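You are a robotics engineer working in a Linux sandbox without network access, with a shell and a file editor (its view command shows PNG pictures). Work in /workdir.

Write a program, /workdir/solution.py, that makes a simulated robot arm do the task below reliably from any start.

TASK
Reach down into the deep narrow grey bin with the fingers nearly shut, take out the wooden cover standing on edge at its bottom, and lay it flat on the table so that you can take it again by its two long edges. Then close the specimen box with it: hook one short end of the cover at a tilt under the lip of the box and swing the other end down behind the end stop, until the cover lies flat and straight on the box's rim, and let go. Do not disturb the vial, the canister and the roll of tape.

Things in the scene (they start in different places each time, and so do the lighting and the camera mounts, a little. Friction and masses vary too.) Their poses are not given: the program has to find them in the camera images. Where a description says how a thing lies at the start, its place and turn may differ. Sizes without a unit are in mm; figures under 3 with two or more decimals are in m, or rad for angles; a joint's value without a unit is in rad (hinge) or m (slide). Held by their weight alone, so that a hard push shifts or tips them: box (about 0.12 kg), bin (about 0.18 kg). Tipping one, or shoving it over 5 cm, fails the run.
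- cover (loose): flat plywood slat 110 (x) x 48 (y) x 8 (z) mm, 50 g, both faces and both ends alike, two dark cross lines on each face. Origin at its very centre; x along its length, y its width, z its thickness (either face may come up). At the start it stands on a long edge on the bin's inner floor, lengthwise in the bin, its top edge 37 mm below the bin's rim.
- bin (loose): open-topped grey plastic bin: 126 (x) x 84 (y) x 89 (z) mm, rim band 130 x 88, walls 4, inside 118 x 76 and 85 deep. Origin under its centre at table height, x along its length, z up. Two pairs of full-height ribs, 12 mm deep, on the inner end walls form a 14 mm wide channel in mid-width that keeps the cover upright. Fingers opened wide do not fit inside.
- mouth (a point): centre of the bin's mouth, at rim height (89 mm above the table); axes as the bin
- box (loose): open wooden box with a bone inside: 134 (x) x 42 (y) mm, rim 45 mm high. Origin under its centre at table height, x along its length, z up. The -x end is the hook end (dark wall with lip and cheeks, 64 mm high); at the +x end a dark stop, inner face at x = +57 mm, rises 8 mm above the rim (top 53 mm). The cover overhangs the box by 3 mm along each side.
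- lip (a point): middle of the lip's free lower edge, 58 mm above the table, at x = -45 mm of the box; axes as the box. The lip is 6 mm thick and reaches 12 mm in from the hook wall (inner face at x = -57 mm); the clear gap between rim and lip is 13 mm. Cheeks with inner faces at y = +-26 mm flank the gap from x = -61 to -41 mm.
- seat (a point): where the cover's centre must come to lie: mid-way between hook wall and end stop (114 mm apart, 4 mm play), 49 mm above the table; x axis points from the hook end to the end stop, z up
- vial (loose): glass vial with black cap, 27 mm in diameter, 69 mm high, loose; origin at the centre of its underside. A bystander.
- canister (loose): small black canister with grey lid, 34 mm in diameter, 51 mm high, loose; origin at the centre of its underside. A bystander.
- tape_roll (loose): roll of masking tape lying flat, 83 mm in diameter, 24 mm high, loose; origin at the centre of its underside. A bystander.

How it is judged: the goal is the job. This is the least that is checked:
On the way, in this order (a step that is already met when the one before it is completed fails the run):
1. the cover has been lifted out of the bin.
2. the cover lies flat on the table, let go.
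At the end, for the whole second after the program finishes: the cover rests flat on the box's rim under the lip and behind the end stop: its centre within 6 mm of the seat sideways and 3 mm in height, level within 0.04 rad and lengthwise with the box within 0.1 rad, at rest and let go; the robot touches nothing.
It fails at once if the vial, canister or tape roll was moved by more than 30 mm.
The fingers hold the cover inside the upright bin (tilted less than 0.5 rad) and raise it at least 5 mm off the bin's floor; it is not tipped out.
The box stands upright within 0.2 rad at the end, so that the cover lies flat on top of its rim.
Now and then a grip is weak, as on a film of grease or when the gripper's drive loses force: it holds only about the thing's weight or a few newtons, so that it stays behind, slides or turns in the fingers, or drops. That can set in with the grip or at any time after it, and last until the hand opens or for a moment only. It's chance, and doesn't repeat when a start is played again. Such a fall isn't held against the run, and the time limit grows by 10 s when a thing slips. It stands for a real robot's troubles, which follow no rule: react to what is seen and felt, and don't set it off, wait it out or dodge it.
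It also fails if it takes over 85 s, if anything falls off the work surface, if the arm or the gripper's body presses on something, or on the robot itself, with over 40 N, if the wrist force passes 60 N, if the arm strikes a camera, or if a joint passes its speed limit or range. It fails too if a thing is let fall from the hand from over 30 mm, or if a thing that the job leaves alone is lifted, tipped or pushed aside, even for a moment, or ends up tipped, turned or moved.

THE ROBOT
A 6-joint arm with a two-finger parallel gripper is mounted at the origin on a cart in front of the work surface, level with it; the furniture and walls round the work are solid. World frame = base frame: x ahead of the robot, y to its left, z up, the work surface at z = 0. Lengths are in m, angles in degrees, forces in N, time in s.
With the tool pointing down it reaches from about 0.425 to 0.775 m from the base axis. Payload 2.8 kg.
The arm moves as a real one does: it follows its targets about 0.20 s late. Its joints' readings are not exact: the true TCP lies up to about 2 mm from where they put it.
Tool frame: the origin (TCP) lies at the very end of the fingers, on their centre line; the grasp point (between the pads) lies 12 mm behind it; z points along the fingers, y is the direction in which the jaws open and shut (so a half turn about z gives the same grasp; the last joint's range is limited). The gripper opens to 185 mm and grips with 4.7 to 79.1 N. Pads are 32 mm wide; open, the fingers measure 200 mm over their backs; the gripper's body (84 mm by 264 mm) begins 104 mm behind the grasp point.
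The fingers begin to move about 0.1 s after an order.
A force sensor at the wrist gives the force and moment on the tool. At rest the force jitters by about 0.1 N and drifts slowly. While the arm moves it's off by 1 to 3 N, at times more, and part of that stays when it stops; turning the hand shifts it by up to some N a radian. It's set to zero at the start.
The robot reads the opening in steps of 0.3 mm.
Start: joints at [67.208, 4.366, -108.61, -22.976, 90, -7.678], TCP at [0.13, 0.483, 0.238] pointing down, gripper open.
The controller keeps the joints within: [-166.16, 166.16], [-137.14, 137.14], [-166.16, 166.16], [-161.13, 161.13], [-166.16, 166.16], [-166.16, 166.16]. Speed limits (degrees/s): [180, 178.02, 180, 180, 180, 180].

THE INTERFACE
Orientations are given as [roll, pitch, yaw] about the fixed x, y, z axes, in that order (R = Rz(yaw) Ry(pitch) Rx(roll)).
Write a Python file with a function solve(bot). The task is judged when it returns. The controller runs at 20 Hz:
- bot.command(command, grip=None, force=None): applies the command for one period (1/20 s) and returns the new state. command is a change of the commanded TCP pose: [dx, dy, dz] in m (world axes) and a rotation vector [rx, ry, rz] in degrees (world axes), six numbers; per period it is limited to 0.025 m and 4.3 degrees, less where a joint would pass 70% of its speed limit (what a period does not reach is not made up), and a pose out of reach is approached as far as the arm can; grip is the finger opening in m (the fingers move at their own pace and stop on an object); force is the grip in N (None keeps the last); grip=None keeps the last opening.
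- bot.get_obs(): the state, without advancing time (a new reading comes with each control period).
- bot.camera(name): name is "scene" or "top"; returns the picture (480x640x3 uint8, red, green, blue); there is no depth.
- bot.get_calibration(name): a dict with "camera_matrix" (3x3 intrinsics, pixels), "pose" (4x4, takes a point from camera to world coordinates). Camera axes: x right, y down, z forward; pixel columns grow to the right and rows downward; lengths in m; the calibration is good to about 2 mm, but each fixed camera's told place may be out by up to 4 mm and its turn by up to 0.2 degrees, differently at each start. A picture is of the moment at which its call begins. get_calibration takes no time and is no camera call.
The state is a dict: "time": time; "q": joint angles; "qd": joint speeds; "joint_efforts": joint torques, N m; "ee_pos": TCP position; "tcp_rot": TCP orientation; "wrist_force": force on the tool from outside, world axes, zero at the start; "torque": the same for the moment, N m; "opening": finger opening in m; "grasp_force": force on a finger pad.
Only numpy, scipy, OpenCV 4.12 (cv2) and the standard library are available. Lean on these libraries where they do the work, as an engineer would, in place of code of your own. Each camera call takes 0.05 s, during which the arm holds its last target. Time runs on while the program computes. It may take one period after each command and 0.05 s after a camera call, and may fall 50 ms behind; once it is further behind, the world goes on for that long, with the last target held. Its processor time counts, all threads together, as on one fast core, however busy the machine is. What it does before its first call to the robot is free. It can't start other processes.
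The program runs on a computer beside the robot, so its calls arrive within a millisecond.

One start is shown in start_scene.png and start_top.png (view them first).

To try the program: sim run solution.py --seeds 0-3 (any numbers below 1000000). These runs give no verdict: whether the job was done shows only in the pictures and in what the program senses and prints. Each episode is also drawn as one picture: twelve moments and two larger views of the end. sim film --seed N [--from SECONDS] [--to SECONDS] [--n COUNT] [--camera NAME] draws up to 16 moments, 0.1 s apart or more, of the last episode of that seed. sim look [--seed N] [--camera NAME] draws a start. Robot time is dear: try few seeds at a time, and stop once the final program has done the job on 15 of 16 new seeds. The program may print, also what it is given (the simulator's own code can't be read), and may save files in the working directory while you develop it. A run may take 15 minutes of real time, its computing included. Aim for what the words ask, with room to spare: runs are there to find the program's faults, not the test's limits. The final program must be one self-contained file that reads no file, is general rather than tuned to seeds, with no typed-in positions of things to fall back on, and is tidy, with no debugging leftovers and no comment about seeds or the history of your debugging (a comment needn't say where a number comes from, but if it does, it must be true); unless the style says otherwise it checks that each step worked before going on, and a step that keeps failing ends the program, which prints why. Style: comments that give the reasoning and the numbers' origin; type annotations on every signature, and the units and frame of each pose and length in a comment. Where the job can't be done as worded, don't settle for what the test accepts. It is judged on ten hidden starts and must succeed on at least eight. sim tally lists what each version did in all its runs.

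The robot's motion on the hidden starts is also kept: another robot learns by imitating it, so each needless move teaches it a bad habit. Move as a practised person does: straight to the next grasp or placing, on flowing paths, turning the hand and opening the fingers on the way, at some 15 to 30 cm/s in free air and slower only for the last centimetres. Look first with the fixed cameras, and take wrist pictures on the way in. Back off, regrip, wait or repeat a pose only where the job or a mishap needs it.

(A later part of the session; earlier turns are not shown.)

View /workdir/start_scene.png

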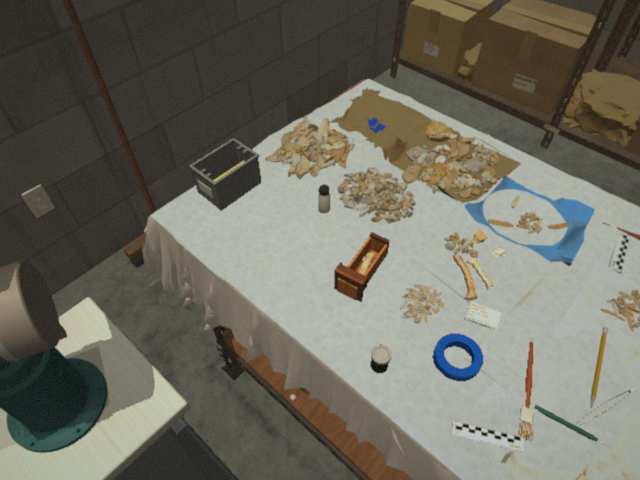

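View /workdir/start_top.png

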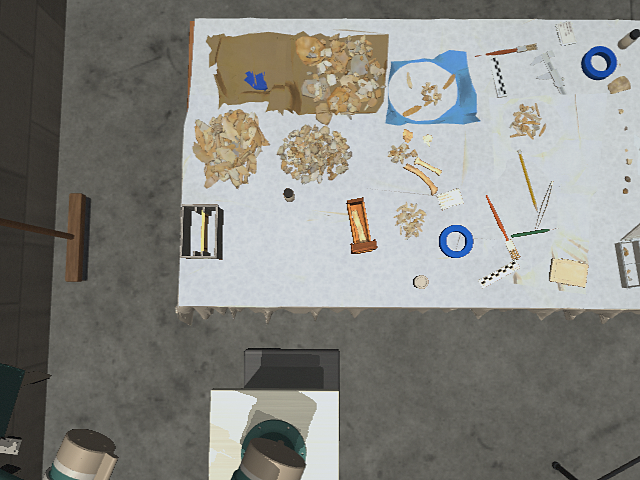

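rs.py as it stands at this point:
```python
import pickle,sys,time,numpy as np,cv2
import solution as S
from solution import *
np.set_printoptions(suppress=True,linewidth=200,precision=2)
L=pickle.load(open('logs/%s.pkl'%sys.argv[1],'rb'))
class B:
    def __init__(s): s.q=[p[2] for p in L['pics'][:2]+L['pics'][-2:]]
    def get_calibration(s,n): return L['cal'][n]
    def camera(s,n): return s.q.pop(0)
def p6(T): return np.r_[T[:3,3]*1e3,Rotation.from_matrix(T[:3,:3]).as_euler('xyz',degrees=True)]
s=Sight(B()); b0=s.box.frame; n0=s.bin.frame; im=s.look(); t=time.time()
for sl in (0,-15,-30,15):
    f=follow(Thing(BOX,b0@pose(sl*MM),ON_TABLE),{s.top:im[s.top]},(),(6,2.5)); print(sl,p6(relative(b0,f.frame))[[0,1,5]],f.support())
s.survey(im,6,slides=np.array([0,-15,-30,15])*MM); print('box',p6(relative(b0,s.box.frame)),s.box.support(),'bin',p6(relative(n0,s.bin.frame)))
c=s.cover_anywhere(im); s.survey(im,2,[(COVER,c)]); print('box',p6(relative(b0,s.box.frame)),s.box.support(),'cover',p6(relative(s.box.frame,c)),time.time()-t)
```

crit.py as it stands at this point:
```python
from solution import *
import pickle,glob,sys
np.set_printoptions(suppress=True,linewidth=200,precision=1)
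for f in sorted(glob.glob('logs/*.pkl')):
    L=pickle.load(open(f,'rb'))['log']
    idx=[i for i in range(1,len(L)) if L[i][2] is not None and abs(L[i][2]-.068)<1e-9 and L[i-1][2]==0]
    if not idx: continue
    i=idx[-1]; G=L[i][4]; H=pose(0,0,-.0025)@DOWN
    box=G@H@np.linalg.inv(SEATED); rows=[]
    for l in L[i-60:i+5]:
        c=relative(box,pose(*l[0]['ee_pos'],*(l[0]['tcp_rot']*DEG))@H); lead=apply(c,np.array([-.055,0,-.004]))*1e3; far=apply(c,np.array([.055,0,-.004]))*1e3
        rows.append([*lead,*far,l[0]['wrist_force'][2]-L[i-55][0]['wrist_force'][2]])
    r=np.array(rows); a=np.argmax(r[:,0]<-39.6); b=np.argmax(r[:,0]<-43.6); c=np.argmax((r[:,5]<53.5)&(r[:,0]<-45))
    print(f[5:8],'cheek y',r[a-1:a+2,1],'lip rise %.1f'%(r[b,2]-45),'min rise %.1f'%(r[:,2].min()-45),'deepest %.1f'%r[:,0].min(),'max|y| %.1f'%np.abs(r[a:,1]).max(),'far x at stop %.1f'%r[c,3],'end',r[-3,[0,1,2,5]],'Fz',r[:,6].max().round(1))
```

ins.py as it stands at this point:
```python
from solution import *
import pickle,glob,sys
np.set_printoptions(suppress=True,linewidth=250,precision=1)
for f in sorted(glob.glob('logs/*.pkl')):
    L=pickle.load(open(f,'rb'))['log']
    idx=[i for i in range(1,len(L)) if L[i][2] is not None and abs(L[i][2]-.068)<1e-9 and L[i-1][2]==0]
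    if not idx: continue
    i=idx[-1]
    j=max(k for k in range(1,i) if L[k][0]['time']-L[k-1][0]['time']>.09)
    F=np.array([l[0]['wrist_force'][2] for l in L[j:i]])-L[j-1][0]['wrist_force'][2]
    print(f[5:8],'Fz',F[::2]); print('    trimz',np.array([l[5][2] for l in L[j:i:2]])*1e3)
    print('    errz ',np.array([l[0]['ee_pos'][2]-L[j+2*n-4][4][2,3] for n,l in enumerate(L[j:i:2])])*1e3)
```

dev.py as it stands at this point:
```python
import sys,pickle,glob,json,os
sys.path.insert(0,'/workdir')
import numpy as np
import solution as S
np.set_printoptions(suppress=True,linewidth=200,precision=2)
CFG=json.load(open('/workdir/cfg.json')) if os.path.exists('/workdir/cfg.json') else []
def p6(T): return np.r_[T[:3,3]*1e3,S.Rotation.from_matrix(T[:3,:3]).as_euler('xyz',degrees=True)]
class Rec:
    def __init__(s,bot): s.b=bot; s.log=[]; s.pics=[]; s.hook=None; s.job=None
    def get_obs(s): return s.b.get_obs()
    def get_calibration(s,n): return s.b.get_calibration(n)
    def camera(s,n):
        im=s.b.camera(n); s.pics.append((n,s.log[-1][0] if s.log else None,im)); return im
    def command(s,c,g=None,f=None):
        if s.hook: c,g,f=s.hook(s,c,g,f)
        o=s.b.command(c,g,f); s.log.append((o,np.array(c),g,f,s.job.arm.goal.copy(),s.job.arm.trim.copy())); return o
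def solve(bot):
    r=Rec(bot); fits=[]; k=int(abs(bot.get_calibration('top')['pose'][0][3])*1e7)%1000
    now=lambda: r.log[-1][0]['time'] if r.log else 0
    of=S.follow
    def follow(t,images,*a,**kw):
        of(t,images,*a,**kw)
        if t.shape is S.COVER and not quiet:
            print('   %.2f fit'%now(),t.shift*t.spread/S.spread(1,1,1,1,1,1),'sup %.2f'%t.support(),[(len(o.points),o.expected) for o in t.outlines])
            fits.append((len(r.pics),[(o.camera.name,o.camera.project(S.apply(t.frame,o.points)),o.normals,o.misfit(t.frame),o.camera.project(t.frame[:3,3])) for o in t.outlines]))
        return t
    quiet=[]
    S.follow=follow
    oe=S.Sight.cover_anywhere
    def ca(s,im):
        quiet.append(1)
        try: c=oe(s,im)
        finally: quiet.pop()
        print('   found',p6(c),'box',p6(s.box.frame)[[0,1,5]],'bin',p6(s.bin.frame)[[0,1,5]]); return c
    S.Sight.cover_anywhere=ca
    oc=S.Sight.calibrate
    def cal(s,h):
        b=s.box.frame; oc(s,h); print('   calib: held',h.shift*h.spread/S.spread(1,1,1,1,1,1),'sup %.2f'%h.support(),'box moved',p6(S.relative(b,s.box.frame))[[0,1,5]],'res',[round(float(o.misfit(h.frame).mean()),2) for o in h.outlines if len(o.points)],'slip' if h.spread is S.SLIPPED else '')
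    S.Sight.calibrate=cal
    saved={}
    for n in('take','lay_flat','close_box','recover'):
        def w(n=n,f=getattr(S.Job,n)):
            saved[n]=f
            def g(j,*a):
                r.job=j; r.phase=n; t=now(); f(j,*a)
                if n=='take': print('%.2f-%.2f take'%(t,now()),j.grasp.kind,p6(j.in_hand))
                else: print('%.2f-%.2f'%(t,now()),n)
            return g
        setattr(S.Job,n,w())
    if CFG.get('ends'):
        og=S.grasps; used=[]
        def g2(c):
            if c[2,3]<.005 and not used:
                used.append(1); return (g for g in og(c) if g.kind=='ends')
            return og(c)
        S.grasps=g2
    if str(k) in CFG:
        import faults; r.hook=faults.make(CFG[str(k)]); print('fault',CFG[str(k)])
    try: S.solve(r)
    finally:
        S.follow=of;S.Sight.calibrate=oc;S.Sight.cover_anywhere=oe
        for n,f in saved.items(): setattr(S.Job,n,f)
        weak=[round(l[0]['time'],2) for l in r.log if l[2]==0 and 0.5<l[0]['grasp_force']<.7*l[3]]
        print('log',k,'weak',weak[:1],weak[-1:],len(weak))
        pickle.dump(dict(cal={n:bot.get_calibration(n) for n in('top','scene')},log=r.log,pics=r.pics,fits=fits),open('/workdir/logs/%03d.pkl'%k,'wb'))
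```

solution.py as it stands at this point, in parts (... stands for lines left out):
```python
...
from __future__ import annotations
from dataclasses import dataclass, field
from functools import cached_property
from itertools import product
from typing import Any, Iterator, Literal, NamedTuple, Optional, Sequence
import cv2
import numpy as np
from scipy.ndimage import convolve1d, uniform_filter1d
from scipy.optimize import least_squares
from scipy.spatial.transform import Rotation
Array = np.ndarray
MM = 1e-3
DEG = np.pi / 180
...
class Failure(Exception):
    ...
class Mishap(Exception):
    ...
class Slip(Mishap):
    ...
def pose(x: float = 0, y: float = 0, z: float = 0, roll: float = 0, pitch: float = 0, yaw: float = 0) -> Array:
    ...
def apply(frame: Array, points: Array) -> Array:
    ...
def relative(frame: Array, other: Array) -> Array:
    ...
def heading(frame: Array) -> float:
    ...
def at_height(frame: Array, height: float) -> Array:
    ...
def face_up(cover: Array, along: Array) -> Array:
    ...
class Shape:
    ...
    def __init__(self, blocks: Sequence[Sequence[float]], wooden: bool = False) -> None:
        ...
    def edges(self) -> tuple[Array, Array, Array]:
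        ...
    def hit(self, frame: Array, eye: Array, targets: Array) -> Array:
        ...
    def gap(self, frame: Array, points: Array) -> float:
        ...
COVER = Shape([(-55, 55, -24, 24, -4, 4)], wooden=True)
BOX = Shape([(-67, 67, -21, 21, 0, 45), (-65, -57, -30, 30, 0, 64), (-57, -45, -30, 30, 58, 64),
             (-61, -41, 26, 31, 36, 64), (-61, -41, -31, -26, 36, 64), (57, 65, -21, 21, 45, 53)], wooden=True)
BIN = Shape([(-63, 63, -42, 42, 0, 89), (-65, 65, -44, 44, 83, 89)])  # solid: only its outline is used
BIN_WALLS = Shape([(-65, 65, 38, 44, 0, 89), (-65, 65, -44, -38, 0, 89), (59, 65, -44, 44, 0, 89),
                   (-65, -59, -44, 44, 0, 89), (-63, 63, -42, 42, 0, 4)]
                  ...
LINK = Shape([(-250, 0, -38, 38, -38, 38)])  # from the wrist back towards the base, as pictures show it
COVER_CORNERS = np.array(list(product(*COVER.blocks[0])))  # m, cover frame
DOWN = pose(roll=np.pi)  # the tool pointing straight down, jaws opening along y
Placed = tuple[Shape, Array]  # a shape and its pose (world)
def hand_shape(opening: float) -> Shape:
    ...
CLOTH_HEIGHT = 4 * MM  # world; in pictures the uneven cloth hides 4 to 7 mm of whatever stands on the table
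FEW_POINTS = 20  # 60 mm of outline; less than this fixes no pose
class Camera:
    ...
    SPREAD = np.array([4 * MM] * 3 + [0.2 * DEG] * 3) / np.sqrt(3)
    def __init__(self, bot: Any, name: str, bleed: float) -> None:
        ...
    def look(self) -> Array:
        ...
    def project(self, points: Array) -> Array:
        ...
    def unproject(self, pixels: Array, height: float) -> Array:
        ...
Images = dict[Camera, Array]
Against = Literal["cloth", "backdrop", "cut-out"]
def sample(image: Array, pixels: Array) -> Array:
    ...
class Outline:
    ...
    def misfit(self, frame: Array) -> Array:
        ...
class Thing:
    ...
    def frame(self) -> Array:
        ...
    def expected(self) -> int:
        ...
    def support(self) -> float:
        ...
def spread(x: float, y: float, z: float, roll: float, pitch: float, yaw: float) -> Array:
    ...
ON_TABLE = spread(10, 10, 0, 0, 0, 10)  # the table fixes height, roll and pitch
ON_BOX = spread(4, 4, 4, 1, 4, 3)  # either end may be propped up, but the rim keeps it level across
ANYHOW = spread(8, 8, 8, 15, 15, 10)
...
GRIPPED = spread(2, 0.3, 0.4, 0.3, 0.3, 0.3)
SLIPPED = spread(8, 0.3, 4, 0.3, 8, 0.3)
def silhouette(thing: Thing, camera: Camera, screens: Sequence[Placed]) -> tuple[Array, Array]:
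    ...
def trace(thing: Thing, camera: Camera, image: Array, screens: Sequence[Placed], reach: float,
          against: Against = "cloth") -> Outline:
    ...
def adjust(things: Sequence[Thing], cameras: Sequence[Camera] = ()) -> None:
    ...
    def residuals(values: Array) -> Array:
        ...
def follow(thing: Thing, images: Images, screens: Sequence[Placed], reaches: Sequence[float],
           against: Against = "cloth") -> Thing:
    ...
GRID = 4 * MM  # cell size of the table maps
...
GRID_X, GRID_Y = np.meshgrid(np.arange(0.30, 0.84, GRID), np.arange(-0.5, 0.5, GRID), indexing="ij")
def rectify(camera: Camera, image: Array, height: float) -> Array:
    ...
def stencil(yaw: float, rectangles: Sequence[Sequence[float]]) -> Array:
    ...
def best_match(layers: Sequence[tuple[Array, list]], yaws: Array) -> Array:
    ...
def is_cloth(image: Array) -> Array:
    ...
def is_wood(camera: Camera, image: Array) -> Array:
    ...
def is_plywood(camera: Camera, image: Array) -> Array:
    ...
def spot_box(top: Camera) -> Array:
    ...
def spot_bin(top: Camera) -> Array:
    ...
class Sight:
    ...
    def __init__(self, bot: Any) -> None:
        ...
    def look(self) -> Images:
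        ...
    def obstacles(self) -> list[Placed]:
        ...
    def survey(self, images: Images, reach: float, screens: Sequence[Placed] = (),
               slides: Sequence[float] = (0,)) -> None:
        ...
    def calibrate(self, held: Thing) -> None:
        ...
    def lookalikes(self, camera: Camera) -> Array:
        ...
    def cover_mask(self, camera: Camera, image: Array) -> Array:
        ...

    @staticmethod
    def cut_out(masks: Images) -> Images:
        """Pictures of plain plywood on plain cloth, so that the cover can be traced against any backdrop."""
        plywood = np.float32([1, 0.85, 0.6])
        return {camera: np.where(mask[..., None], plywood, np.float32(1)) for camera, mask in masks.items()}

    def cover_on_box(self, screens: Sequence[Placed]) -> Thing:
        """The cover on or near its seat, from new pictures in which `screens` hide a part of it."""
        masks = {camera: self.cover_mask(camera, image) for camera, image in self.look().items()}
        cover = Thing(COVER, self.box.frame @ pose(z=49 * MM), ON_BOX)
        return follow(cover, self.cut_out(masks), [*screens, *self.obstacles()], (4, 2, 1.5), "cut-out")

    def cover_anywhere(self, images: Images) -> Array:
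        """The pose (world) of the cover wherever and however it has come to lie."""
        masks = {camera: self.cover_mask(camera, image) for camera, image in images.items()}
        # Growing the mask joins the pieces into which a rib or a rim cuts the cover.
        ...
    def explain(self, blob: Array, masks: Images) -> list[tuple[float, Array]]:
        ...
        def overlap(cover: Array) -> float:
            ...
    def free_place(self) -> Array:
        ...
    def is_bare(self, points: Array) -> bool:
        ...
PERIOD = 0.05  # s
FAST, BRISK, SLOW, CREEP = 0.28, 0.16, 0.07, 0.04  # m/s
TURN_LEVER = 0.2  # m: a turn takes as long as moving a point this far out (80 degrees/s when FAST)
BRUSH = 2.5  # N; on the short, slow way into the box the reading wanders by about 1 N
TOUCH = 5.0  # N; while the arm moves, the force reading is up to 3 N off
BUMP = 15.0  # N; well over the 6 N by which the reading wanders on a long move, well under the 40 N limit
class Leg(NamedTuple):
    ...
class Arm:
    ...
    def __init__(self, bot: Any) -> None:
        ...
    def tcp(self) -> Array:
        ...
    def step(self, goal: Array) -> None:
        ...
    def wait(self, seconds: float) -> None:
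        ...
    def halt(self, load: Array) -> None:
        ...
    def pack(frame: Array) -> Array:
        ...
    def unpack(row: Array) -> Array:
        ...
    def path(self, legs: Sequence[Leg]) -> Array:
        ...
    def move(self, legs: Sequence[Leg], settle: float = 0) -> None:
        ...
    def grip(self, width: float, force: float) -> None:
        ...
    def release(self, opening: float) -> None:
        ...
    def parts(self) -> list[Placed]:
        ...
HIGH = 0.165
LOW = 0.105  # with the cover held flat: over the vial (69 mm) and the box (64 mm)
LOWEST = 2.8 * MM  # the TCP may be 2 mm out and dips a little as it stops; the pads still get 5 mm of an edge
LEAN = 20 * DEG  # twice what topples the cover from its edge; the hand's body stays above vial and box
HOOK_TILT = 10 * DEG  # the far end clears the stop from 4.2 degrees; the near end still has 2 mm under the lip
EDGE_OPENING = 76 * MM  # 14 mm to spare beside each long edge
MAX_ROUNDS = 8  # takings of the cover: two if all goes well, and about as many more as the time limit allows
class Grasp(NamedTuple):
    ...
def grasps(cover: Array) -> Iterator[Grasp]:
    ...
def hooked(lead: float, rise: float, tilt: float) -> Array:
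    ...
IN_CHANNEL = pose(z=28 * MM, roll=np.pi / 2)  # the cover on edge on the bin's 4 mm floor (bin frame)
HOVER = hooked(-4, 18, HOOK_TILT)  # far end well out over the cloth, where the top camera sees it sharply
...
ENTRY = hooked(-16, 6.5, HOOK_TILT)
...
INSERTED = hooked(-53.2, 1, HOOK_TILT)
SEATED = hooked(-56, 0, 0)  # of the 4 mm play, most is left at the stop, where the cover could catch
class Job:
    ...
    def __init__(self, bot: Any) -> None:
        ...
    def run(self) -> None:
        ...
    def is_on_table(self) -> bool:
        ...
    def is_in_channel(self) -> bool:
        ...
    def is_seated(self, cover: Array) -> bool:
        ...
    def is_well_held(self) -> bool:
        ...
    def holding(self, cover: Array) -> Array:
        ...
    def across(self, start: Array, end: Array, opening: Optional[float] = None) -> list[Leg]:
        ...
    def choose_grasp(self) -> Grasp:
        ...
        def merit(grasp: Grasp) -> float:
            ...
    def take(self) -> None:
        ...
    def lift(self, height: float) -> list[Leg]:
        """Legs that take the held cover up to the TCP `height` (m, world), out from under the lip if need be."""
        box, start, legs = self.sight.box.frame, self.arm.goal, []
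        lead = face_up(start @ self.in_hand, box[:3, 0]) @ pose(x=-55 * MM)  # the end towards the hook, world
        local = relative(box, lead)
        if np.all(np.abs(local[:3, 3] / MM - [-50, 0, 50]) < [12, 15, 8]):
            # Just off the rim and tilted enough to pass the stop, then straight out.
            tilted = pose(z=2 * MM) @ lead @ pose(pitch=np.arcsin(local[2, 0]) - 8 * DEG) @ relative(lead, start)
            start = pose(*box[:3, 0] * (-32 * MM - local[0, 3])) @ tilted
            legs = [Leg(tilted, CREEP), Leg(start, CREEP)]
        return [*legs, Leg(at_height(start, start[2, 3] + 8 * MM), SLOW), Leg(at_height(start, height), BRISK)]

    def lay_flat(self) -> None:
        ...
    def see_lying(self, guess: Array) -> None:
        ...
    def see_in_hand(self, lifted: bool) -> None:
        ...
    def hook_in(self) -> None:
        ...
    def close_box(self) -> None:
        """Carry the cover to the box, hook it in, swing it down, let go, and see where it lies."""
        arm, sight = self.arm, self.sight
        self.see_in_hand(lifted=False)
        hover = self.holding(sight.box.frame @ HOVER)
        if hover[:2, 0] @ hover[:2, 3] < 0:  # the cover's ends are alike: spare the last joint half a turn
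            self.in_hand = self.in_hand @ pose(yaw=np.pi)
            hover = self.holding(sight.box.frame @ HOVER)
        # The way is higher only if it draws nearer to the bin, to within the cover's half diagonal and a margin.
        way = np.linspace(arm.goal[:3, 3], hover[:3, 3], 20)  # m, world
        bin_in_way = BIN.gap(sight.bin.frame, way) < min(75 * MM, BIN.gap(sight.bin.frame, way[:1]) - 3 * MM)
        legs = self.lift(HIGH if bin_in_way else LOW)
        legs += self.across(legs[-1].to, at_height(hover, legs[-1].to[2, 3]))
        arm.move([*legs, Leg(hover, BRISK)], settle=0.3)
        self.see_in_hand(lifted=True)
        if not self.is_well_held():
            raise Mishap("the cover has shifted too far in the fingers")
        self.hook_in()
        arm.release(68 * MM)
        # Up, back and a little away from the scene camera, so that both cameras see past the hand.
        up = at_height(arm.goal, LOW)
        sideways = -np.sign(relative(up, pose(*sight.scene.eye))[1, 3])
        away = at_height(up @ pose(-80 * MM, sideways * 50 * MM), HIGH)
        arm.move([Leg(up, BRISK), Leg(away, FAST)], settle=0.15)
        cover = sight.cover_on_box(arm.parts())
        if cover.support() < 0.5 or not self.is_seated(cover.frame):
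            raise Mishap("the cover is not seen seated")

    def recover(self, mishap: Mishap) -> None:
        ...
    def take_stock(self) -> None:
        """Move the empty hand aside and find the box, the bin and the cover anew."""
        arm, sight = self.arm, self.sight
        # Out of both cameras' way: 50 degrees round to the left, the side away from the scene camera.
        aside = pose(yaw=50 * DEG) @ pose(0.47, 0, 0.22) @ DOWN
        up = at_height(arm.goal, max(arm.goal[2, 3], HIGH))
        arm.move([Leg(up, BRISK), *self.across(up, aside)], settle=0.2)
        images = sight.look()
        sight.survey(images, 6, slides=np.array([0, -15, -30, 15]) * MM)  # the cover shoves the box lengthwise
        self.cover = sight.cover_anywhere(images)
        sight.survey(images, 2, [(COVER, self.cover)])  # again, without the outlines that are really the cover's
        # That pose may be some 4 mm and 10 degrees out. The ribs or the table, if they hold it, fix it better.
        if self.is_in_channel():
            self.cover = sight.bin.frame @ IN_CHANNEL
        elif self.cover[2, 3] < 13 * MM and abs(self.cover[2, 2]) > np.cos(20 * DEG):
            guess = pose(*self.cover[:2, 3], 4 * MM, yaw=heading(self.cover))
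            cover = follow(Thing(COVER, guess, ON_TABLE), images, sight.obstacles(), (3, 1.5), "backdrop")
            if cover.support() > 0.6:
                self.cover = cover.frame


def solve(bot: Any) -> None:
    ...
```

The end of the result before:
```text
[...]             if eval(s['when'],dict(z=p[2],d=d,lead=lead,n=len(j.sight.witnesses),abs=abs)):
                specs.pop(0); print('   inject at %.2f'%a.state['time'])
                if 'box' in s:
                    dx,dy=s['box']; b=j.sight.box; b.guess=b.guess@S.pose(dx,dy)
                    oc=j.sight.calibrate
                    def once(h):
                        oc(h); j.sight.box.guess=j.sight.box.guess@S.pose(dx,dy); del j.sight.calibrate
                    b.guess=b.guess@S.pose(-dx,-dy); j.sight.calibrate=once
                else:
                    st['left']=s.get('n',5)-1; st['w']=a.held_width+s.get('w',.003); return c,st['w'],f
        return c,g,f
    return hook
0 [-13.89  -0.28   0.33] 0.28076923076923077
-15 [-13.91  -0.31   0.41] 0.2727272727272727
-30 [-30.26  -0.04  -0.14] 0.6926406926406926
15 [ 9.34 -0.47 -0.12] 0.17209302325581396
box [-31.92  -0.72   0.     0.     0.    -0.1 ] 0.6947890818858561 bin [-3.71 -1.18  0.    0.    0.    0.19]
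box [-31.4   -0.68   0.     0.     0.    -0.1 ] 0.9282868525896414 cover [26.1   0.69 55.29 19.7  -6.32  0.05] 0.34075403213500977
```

```bash
cd /workdir && python3 - <<'E'
s=open('solution.py').read()
def rep(old,new):
    global s
    assert s.count(old)==1,(s.count(old),old); s=s.replace(old,new)
rep('''    def cover_on_box(self, screens: Sequence[Placed]) -> Thing:
        """The cover on or near its seat, from new pictures in which `screens` hide a part of it."""
        masks = {camera: self.cover_mask(camera, image) for camera, image in self.look().items()}
        cover = Thing(COVER, self.box.frame @ pose(z=49 * MM), ON_BOX)
''','''    def cover_on_box(self, guess: Array, images: Images, screens: Sequence[Placed]) -> Thing:
        """The cover lying on the box near the pose `guess` (box frame); `screens` hide a part of it."""
        masks = {camera: self.cover_mask(camera, image) for camera, image in images.items()}
        cover = Thing(COVER, self.box.frame @ guess, ON_BOX)
''')
rep('''sight.cover_on_box(arm.parts())''','''sight.cover_on_box(pose(z=49 * MM), sight.look(), arm.parts())''')
rep('''        # That pose may be some 4 mm and 10 degrees out. The ribs or the table, if they hold it, fix it better.
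        if self.is_in_channel():
            self.cover = sight.bin.frame @ IN_CHANNEL
        elif self.cover[2, 3] < 13 * MM and abs(self.cover[2, 2]) > np.cos(20 * DEG):
            guess = pose(*self.cover[:2, 3], 4 * MM, yaw=heading(self.cover))
            cover = follow(Thing(COVER, guess, ON_TABLE), images, sight.obstacles(), (3, 1.5), "backdrop")
            if cover.support() > 0.6:
                self.cover = cover.frame
''','''        # That pose may be some 4 mm and 20 degrees out. Ribs, table or rim, if they hold it, fix it better.
        flat, on_box, better = abs(self.cover[2, 2]) > np.cos(30 * DEG), relative(sight.box.frame, self.cover), None
        if self.is_in_channel():
            self.cover = sight.bin.frame @ IN_CHANNEL
        elif flat and self.cover[2, 3] < 13 * MM:
            guess = pose(*self.cover[:2, 3], 4 * MM, yaw=heading(self.cover))
            better = follow(Thing(COVER, guess, ON_TABLE), images, sight.obstacles(), (3, 1.5), "backdrop")
        elif flat and np.all(np.abs(on_box[:3, 3] / MM - [0, 0, 55]) < [50, 12, 15]):
            better = sight.cover_on_box(pose(*on_box[:3, 3], yaw=heading(on_box)), images, ())
        if better is not None and better.support() > 0.6:
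            self.cover = better.frame
''')
open('solution.py','w').write(s)
E
cat >> rs.py <<'E'
o=relative(s.box.frame,c); f=s.cover_on_box(pose(*o[:3,3],yaw=heading(o)),im,()); print(p6(relative(s.box.frame,f.frame)),f.support())
E
python3 rs.py 444; awk 'length>120' solution.py
python3 - <<'E'
import pickle,cv2,numpy as np
out=[]
for k in ('444','395','564','729'):
    L=pickle.load(open('/workdir/logs/%s.pkl'%k,'rb'))
    a=[p[2] for p in L['pics'] if p[0]=='top']
    d=np.clip(128+2*(a[-1].astype(int)-a[0]),0,255).astype(np.uint8)[130:330,160:480,::-1]
    out.append(cv2.resize(d,None,fx=2.5,fy=2.5,interpolation=cv2.INTER_CUBIC))
cv2.imwrite('/workdir/m.png',np.vstack([np.hstack(out[:2]),np.hstack(out[2:])]))
E
```

View /workdir/m.png

```text
0 [-13.89  -0.28   0.33] 0.28076923076923077
-15 [-13.91  -0.31   0.41] 0.2727272727272727
-30 [-30.26  -0.04  -0.14] 0.6926406926406926
15 [ 9.34 -0.47 -0.12] 0.17209302325581396
box [-31.92  -0.72   0.     0.     0.    -0.1 ] 0.6947890818858561 bin [-3.71 -1.18  0.    0.    0.    0.19]
box [-31.4   -0.68   0.     0.     0.    -0.1 ] 0.9282868525896414 cover [26.1   0.69 55.29 19.7  -6.32  0.05] 0.3423037528991699
[27.11  0.7  55.85 -0.17 -4.16  0.4 ] 0.7945205479452054
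```

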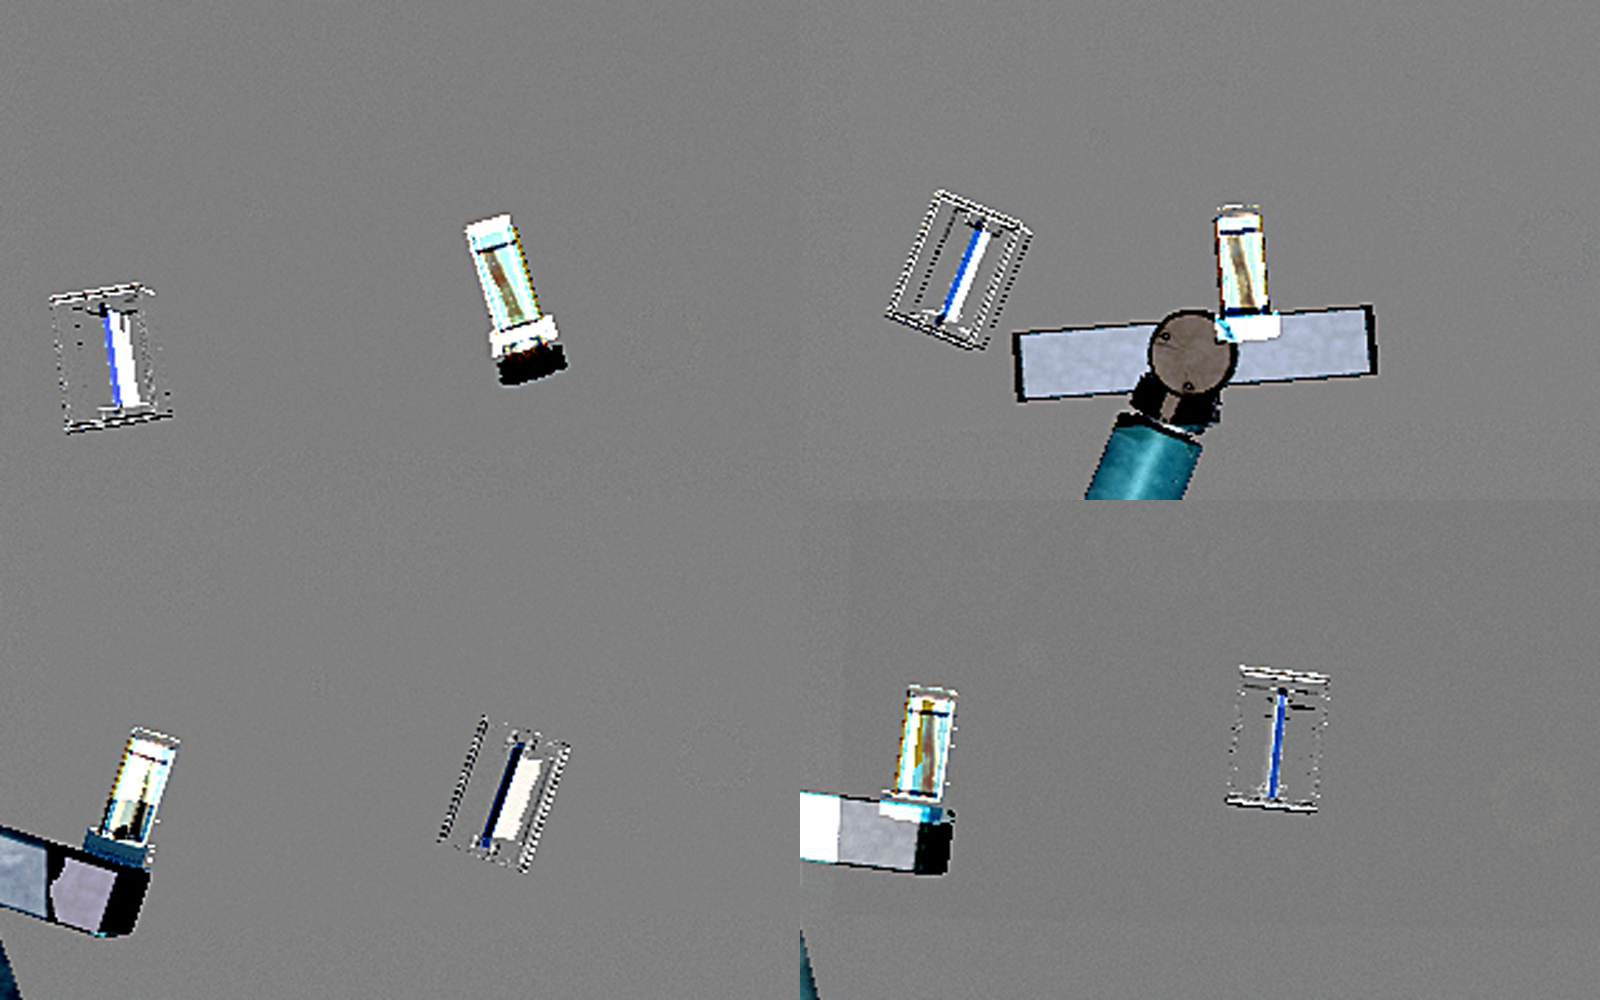

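```bash
cd /workdir && cat > lift.py <<'E'
from solution import *
import pickle,glob,sys
np.set_printoptions(suppress=True,linewidth=250,precision=1)
for f in sys.argv[1:] or sorted(glob.glob('logs/*.pkl')):
    L=pickle.load(open(f,'rb'))['log']
    i=next(k for k in range(len(L)) if L[k][2]==0); G=L[i][4]
    j=next(k for k in range(i,len(L)) if L[k][0]['ee_pos'][2]>.125)
    P=np.array([relative(G,pose(*l[0]['ee_pos'],*(l[0]['tcp_rot']*DEG)))[:3,3] for l in L[i-2:j]])*1e3
    T=np.array([relative(G,l[4]@np.eye(4))[:3,3] for l in L[i-2:j]])*1e3
    print(f[5:8],'up',-P[::2,2]);print('     x',P[::2,0]);print('     y',P[::2,1]); print('  trim',np.array([l[5]@G[:3,0] for l in L[i-2:j:2]])*1e3)
E
python3 lift.py logs/{444,395,564,729,606,172}.pkl
```

```text
444 up [ 6.   3.2  1.7  0.8  0.8  0.8  0.8  1.9  8.7 20.8 36.1 52.  68.  84.  99.9]
     x [ 0.8  0.7  0.4  0.1  0.6  0.6  0.6 -1.9 -4.9 -5.3 -4.2 -3.4 -2.9 -2.6 -2.4]
     y [-0.4 -0.4 -0.4 -0.3 -0.2 -0.2 -0.1  0.2  0.4  0.4  0.4  0.3  0.3  0.3  0.3]
  trim [-0.4 -0.6 -0.8 -0.9 -1.  -1.2 -1.4 -1.4 -0.9 -0.6 -0.4 -0.2 -0.2 -0.1 -0.1]
395 up [ 5.8  3.   1.6  0.7  0.7  0.7  0.5  1.5  8.5 20.7 36.  52.  67.9 83.9 99.9]
     x [ 0.4  0.2  0.1  0.   0.4  0.4  0.3 -1.6 -3.9 -4.2 -3.4 -2.7 -2.4 -2.2 -2.1]
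     y [-0.9 -0.8 -0.5 -0.1 -0.2 -0.3 -0.   1.3  2.6  2.8  2.3  2.   1.8  1.7  1.6]
  trim [-0.2 -0.3 -0.4 -0.4 -0.4 -0.6 -0.7 -0.7 -0.4 -0.3 -0.2 -0.1 -0.1 -0.  -0. ]
564 up [ 5.4  2.9  1.5  0.7  0.7  0.6  0.5  1.3  8.2 20.5 35.9 51.8 67.8 83.8 99.7]
     x [ 0.6  0.4  0.2  0.1  0.4  0.4  0.2 -2.2 -4.8 -5.1 -4.2 -3.6 -3.3 -3.1 -2.9]
     y [-0.5 -0.3 -0.2 -0.   0.1  0.1  0.1 -0.3 -0.7 -0.7 -0.6 -0.5 -0.4 -0.4 -0.3]
  trim [-0.3 -0.5 -0.6 -0.6 -0.7 -0.8 -0.9 -0.8 -0.5 -0.3 -0.2 -0.1 -0.1 -0.1 -0. ]
729 up [ 6.7  3.4  1.7  0.7  0.7  0.7  0.7  1.6  8.4 20.7 36.  52.  68.  84.  99.9]
     x [ 0.6  0.3  0.2 -0.   0.4  0.4  0.5 -1.3 -3.7 -4.4 -3.6 -3.1 -2.8 -2.6 -2.4]
     y [-0.2 -0.2 -0.1 -0.1  0.1  0.2  0.2 -0.5 -1.5 -1.8 -1.5 -1.2 -1.1 -1.1 -1. ]
  trim [-0.3 -0.5 -0.6 -0.6 -0.7 -0.8 -0.9 -1.  -0.6 -0.4 -0.3 -0.2 -0.1 -0.1 -0. ]
606 up [  5.3   2.8   1.5   0.6   0.6   0.6   0.6   1.6   8.4  20.8  36.1  52.   68.   84.  100. ]
     x [ 0.8  0.6  0.3  0.   0.3  0.3  0.3 -1.5 -4.1 -4.6 -3.7 -3.  -2.7 -2.4 -2.2]
     y [-0.3 -0.3 -0.3 -0.3 -0.3 -0.2 -0.2  0.   0.1  0.   0.1  0.1  0.1  0.1  0.2]
  trim [-0.5 -0.7 -0.9 -0.9 -1.  -1.1 -1.2 -1.2 -0.8 -0.5 -0.3 -0.2 -0.1 -0.1 -0.1]
172 up [ 5.4  3.   1.6  0.7  0.7  0.6  0.7  1.8  8.6 20.9 36.1 52.  67.9 83.9 99.9]
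     x [ 0.7  0.5  0.2  0.   0.4  0.5  0.5 -2.1 -5.  -5.2 -4.2 -3.5 -3.1 -2.9 -2.7]
     y [-0.6 -0.4 -0.2 -0.   0.1  0.1  0.1 -0.2 -0.6 -0.6 -0.5 -0.4 -0.3 -0.3 -0.3]
  trim [-0.3 -0.5 -0.6 -0.7 -0.7 -0.9 -1.  -1.  -0.7 -0.4 -0.3 -0.2 -0.1 -0.1 -0. ]
```

```bash
cd /workdir && python3 - <<'E'
s=open('solution.py').read()
old='''        return [*legs, Leg(at_height(start, start[2, 3] + 8 * MM), SLOW)'''
new='''        # The arm sways 3 to 5 mm towards its base as it starts to rise, enough for the cover to nudge the bin.
        start = pose(*3.5 * MM * start[:2, 3] / np.linalg.norm(start[:2, 3])) @ start
        return [*legs, Leg(at_height(start, start[2, 3] + 8 * MM), SLOW)'''
assert s.count(old)==1; s=s.replace(old,new); open('solution.py','w').write(s)
d=open('dev.py').read()
d=d.replace("    if str(k) in CFG:","""    if str(k) in CFG.get('low',{}):
        oh=S.Job.hook_in; dz,dp=CFG['low'][str(k)]; once=[]
        def hk(j):
            if not once: once.append(1); j.in_hand=j.in_hand@S.pose(z=dz*1e-3,pitch=dp*S.DEG); print('   spoiled',dz,dp)
            oh(j)
        S.Job.hook_in=hk
    if str(k) in CFG:""")
open('dev.py','w').write(d)
E
echo '{"low":{"564":[3.5,0],"395":[0,4.5]}}' > cfg.json; sim run dev.py --seeds 2,3,103; python3 lift.py logs/{444,395,564}.pkl; python3 crit.py | grep -E '^(444|395|564)'; python3 ins.py | grep -E '^(444|395|564)'
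```

```text
seed 2: ran (19.49 s, 0.44 s of it while the program computed)
  peaks (forces smoothed over 0.04 s; joint_speed as a share of its limit): {'wrist_N': 9.52, 'joint_speed': 0.25}
  printed:
    0.00-5.09 take faces [-0.29  0.   -5.28 90.   -0.26  0.  ]
       9.79 fit [ 0.58  2.67  0.    0.    0.   -0.15] sup 0.98 [(14, 15), (69, 70)]
    5.09-9.79 lay_flat
    9.79-11.04 take edges [  1.59   0.    -1.88 180.    -0.02   0.  ]
       11.14 fit [0.53 3.35 0.7  0.   0.32 0.01] sup 1.00 [(10, 10), (42, 42)]
       calib: held [ 0.06  0.07  0.12  0.02  0.05 -0.06] sup 1.00 box moved [-0.59 -3.65 -0.03] res [0.03, -0.0] 
       13.29 fit [-0.48  0.06  0.01 -0.04 -0.42  0.01] sup 0.96 [(43, 43), (47, 48)]
       calib: held [-0.26  0.01 -0.01 -0.06 -0.06  0.07] sup 0.96 box moved [ 0.17 -0.03  0.  ] res [0.05, 0.02] 
       spoiled 3.5 0
       18.09 fit [-1.55 -1.21 -0.27 -0.57 -1.92 -1.17] sup 0.88 [(83, 83), (80, 80)]
    11.04-18.09 close_box
    The cover is seated on the box.
    log 564 weak [4.99] [4.99] 1
seed 3: ran (18.09 s, 0.44 s of it while the program computed)
  peaks (forces smoothed over 0.04 s; joint_speed as a share of its limit): {'wrist_N': 8.66, 'joint_speed': 0.58}
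  printed:
    0.00-4.04 take faces [-0.21  0.   -5.3  90.   -0.23  0.  ]
       8.39 fit [-1.85  0.9   0.    0.    0.    0.11] sup 0.99 [(18, 18), (77, 77)]
    4.04-8.39 lay_flat
    8.39-9.59 take edges [  1.07   0.    -1.61 180.    -0.04   0.  ]
       9.69 fit [-0.11 -0.38 -0.06 -0.   -0.27 -0.01] sup 0.99 [(20, 20), (53, 54)]
       calib: held [-0.15 -0.01 -0.06 -0.02 -0.02 -0.01] sup 0.99 box moved [-0.04  0.38 -0.  ] res [0.0, 0.16] 
       11.94 fit [ 1.37  0.39 -0.05 -0.01 -0.09 -0.04] sup 0.99 [(50, 50), (24, 25)]
       calib: held [ 0.91  0.07  0.03 -0.01  0.   -0.03] sup 0.99 box moved [-0.41 -0.24 -0.01] res [-0.01, 0.1] 
       spoiled 0 4.5
       16.69 fit [-2.52  0.74  0.54 -0.7  -1.08 -0.11] sup 0.97 [(136, 137), (76, 76)]
    9.59-16.69 close_box
    The cover is seated on the box.
    log 395 weak [] [] 0
seed 103: ran (17.97 s, 0.47 s of it while the program computed)
  peaks (forces smoothed over 0.04 s; joint_speed as a share of its limit): {'wrist_N': 9.81, 'joint_speed': 0.35}
  printed:
    0.00-3.83 take faces [-0.36  0.   -5.25 90.   -0.28  0.  ]
       8.32 fit [ 1.22  6.32  0.    0.    0.   -0.07] sup 0.98 [(13, 13), (83, 84)]
    3.83-8.32 lay_flat
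    8.32-9.57 take edges [  0.56   0.    -2.21 180.    -0.03   0.  ]
       9.68 fit [-0.48  2.01  0.76 -0.   -0.1   0.04] sup 0.94 [(13, 14), (63, 66)]
       calib: held [-0.28  0.04  0.05  0.   -0.01  0.05] sup 0.94 box moved [-0.18 -2.04 -0.02] res [-0.03, 0.26] 
       12.18 fit [ 0.36 -0.02 -0.57  0.    1.83  0.05] sup 0.90 [(53, 54), (11, 16)]
       calib: held [0.3  0.02 0.   0.01 0.01 0.05] sup 0.90 box moved [-0.14 -0.07 -0.01] res [0.01, 0.04] 
       16.57 fit [-1.91  0.22  0.65 -0.36 -2.1   0.3 ] sup 0.94 [(65, 66), (74, 74)]
    9.57-16.57 close_box
    The cover is seated on the box.
    log 444 weak [] [] 0
seed 2 drawn, picture: /workdir/pics/film_57_2.png
seed 3 drawn, picture: /workdir/pics/film_57_3.png
seed 103 drawn, picture: /workdir/pics/film_57_103.png
3 run
444 up [ 6.   3.2  1.7  0.8  0.8  0.8  0.8  1.1  7.  19.3 34.3 50.1 66.1 82.1 98.1]
     x [ 0.8  0.7  0.4  0.1  0.6  0.6  0.6 -2.  -3.3 -1.6 -0.3  0.5  1.   1.3  1.5]
     y [-0.4 -0.4 -0.4 -0.3 -0.2 -0.2 -0.2  0.   0.1  0.  -0.  -0.1 -0.1 -0.1 -0.1]
  trim [-0.4 -0.6 -0.8 -0.9 -1.  -1.2 -1.3 -1.1 -0.7 -0.4 -0.3 -0.2 -0.1 -0.1 -0. ]
395 up [ 5.8  3.   1.6  0.7  0.7  0.7  0.7  0.9  6.6 19.2 34.2 50.1 66.1 82.1 98. ]
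     x [ 0.4  0.2  0.1  0.   0.4  0.4  0.4 -1.4 -2.5 -0.9  0.2  0.8  1.2  1.4  1.6]
     y [-0.9 -0.8 -0.5 -0.1 -0.2 -0.3 -0.2  1.   1.6  0.7  0.1 -0.2 -0.4 -0.6 -0.6]
  trim [-0.2 -0.3 -0.4 -0.4 -0.4 -0.6 -0.6 -0.5 -0.3 -0.2 -0.1 -0.1 -0.1 -0.  -0. ]
564 up [ 5.4  2.9  1.5  0.7  0.7  0.7  0.7  0.9  6.5 19.1 34.1 50.  66.  82.  98. ]
     x [ 0.6  0.4  0.2  0.1  0.4  0.5  0.5 -1.6 -3.  -1.2 -0.   0.6  1.   1.2  1.4]
     y [-0.5 -0.3 -0.2 -0.   0.1  0.1  0.1 -0.3 -0.5 -0.2  0.   0.1  0.2  0.2  0.3]
  trim [-0.3 -0.5 -0.6 -0.6 -0.7 -0.8 -0.9 -0.7 -0.4 -0.3 -0.2 -0.1 -0.1 -0.  -0. ]
395 cheek y [1.6 1.3 0.9] lip rise 0.5 min rise -4.0 deepest -57.1 max|y| 1.5 far x at stop 52.5 end [-54.1   1.2  45.2  45.5] Fz 8.3
444 cheek y [-0.9 -1.  -1. ] lip rise 1.1 min rise -2.0 deepest -57.1 max|y| 1.2 far x at stop 54.0 end [-56.3   0.2  43.7  43.6] Fz 6.4
564 cheek y [-1.7 -1.5 -1.2] lip rise 0.6 min rise -1.0 deepest -57.7 max|y| 1.5 far x at stop 52.0 end [-53.8  -1.   45.3  45.5] Fz 4.6
395 Fz [-0.1  0.1  0.5  0.7  0.3 -0.6 -0.   2.3  3.4  8.4  6.1  4.6  0.5 -0.4  0.6 -0.8  0.1  0.7 -0.   0.3 -0.6  0.5  0.2  1.5  1.2  1.   0.6  0.6  0.4 -0.2 -0.1  0.1]
444 Fz [ 0.5  0.5  0.3  0.2  0.2 -0.3  0.7 -0.1 -0.  -0.   0.2 -0.   0.4  0.4 -0.1  0.7  1.6  1.3  0.7  0.1  0.3  0.1  0.2  0.5  0.1  1.7  6.4  7. ]
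564 Fz [-0.2 -0.   0.2 -0.2 -0.  -0.3 -0.4  0.3 -0.2  4.1  3.6  0.8 -0.1  0.  -0.3  0.5  0.1  0.1 -0.2  0.2 -0.5  0.8  1.1  2.3  2.   1.8  1.5  1.5  1.5  1.3 -0.2 -0. ]
```

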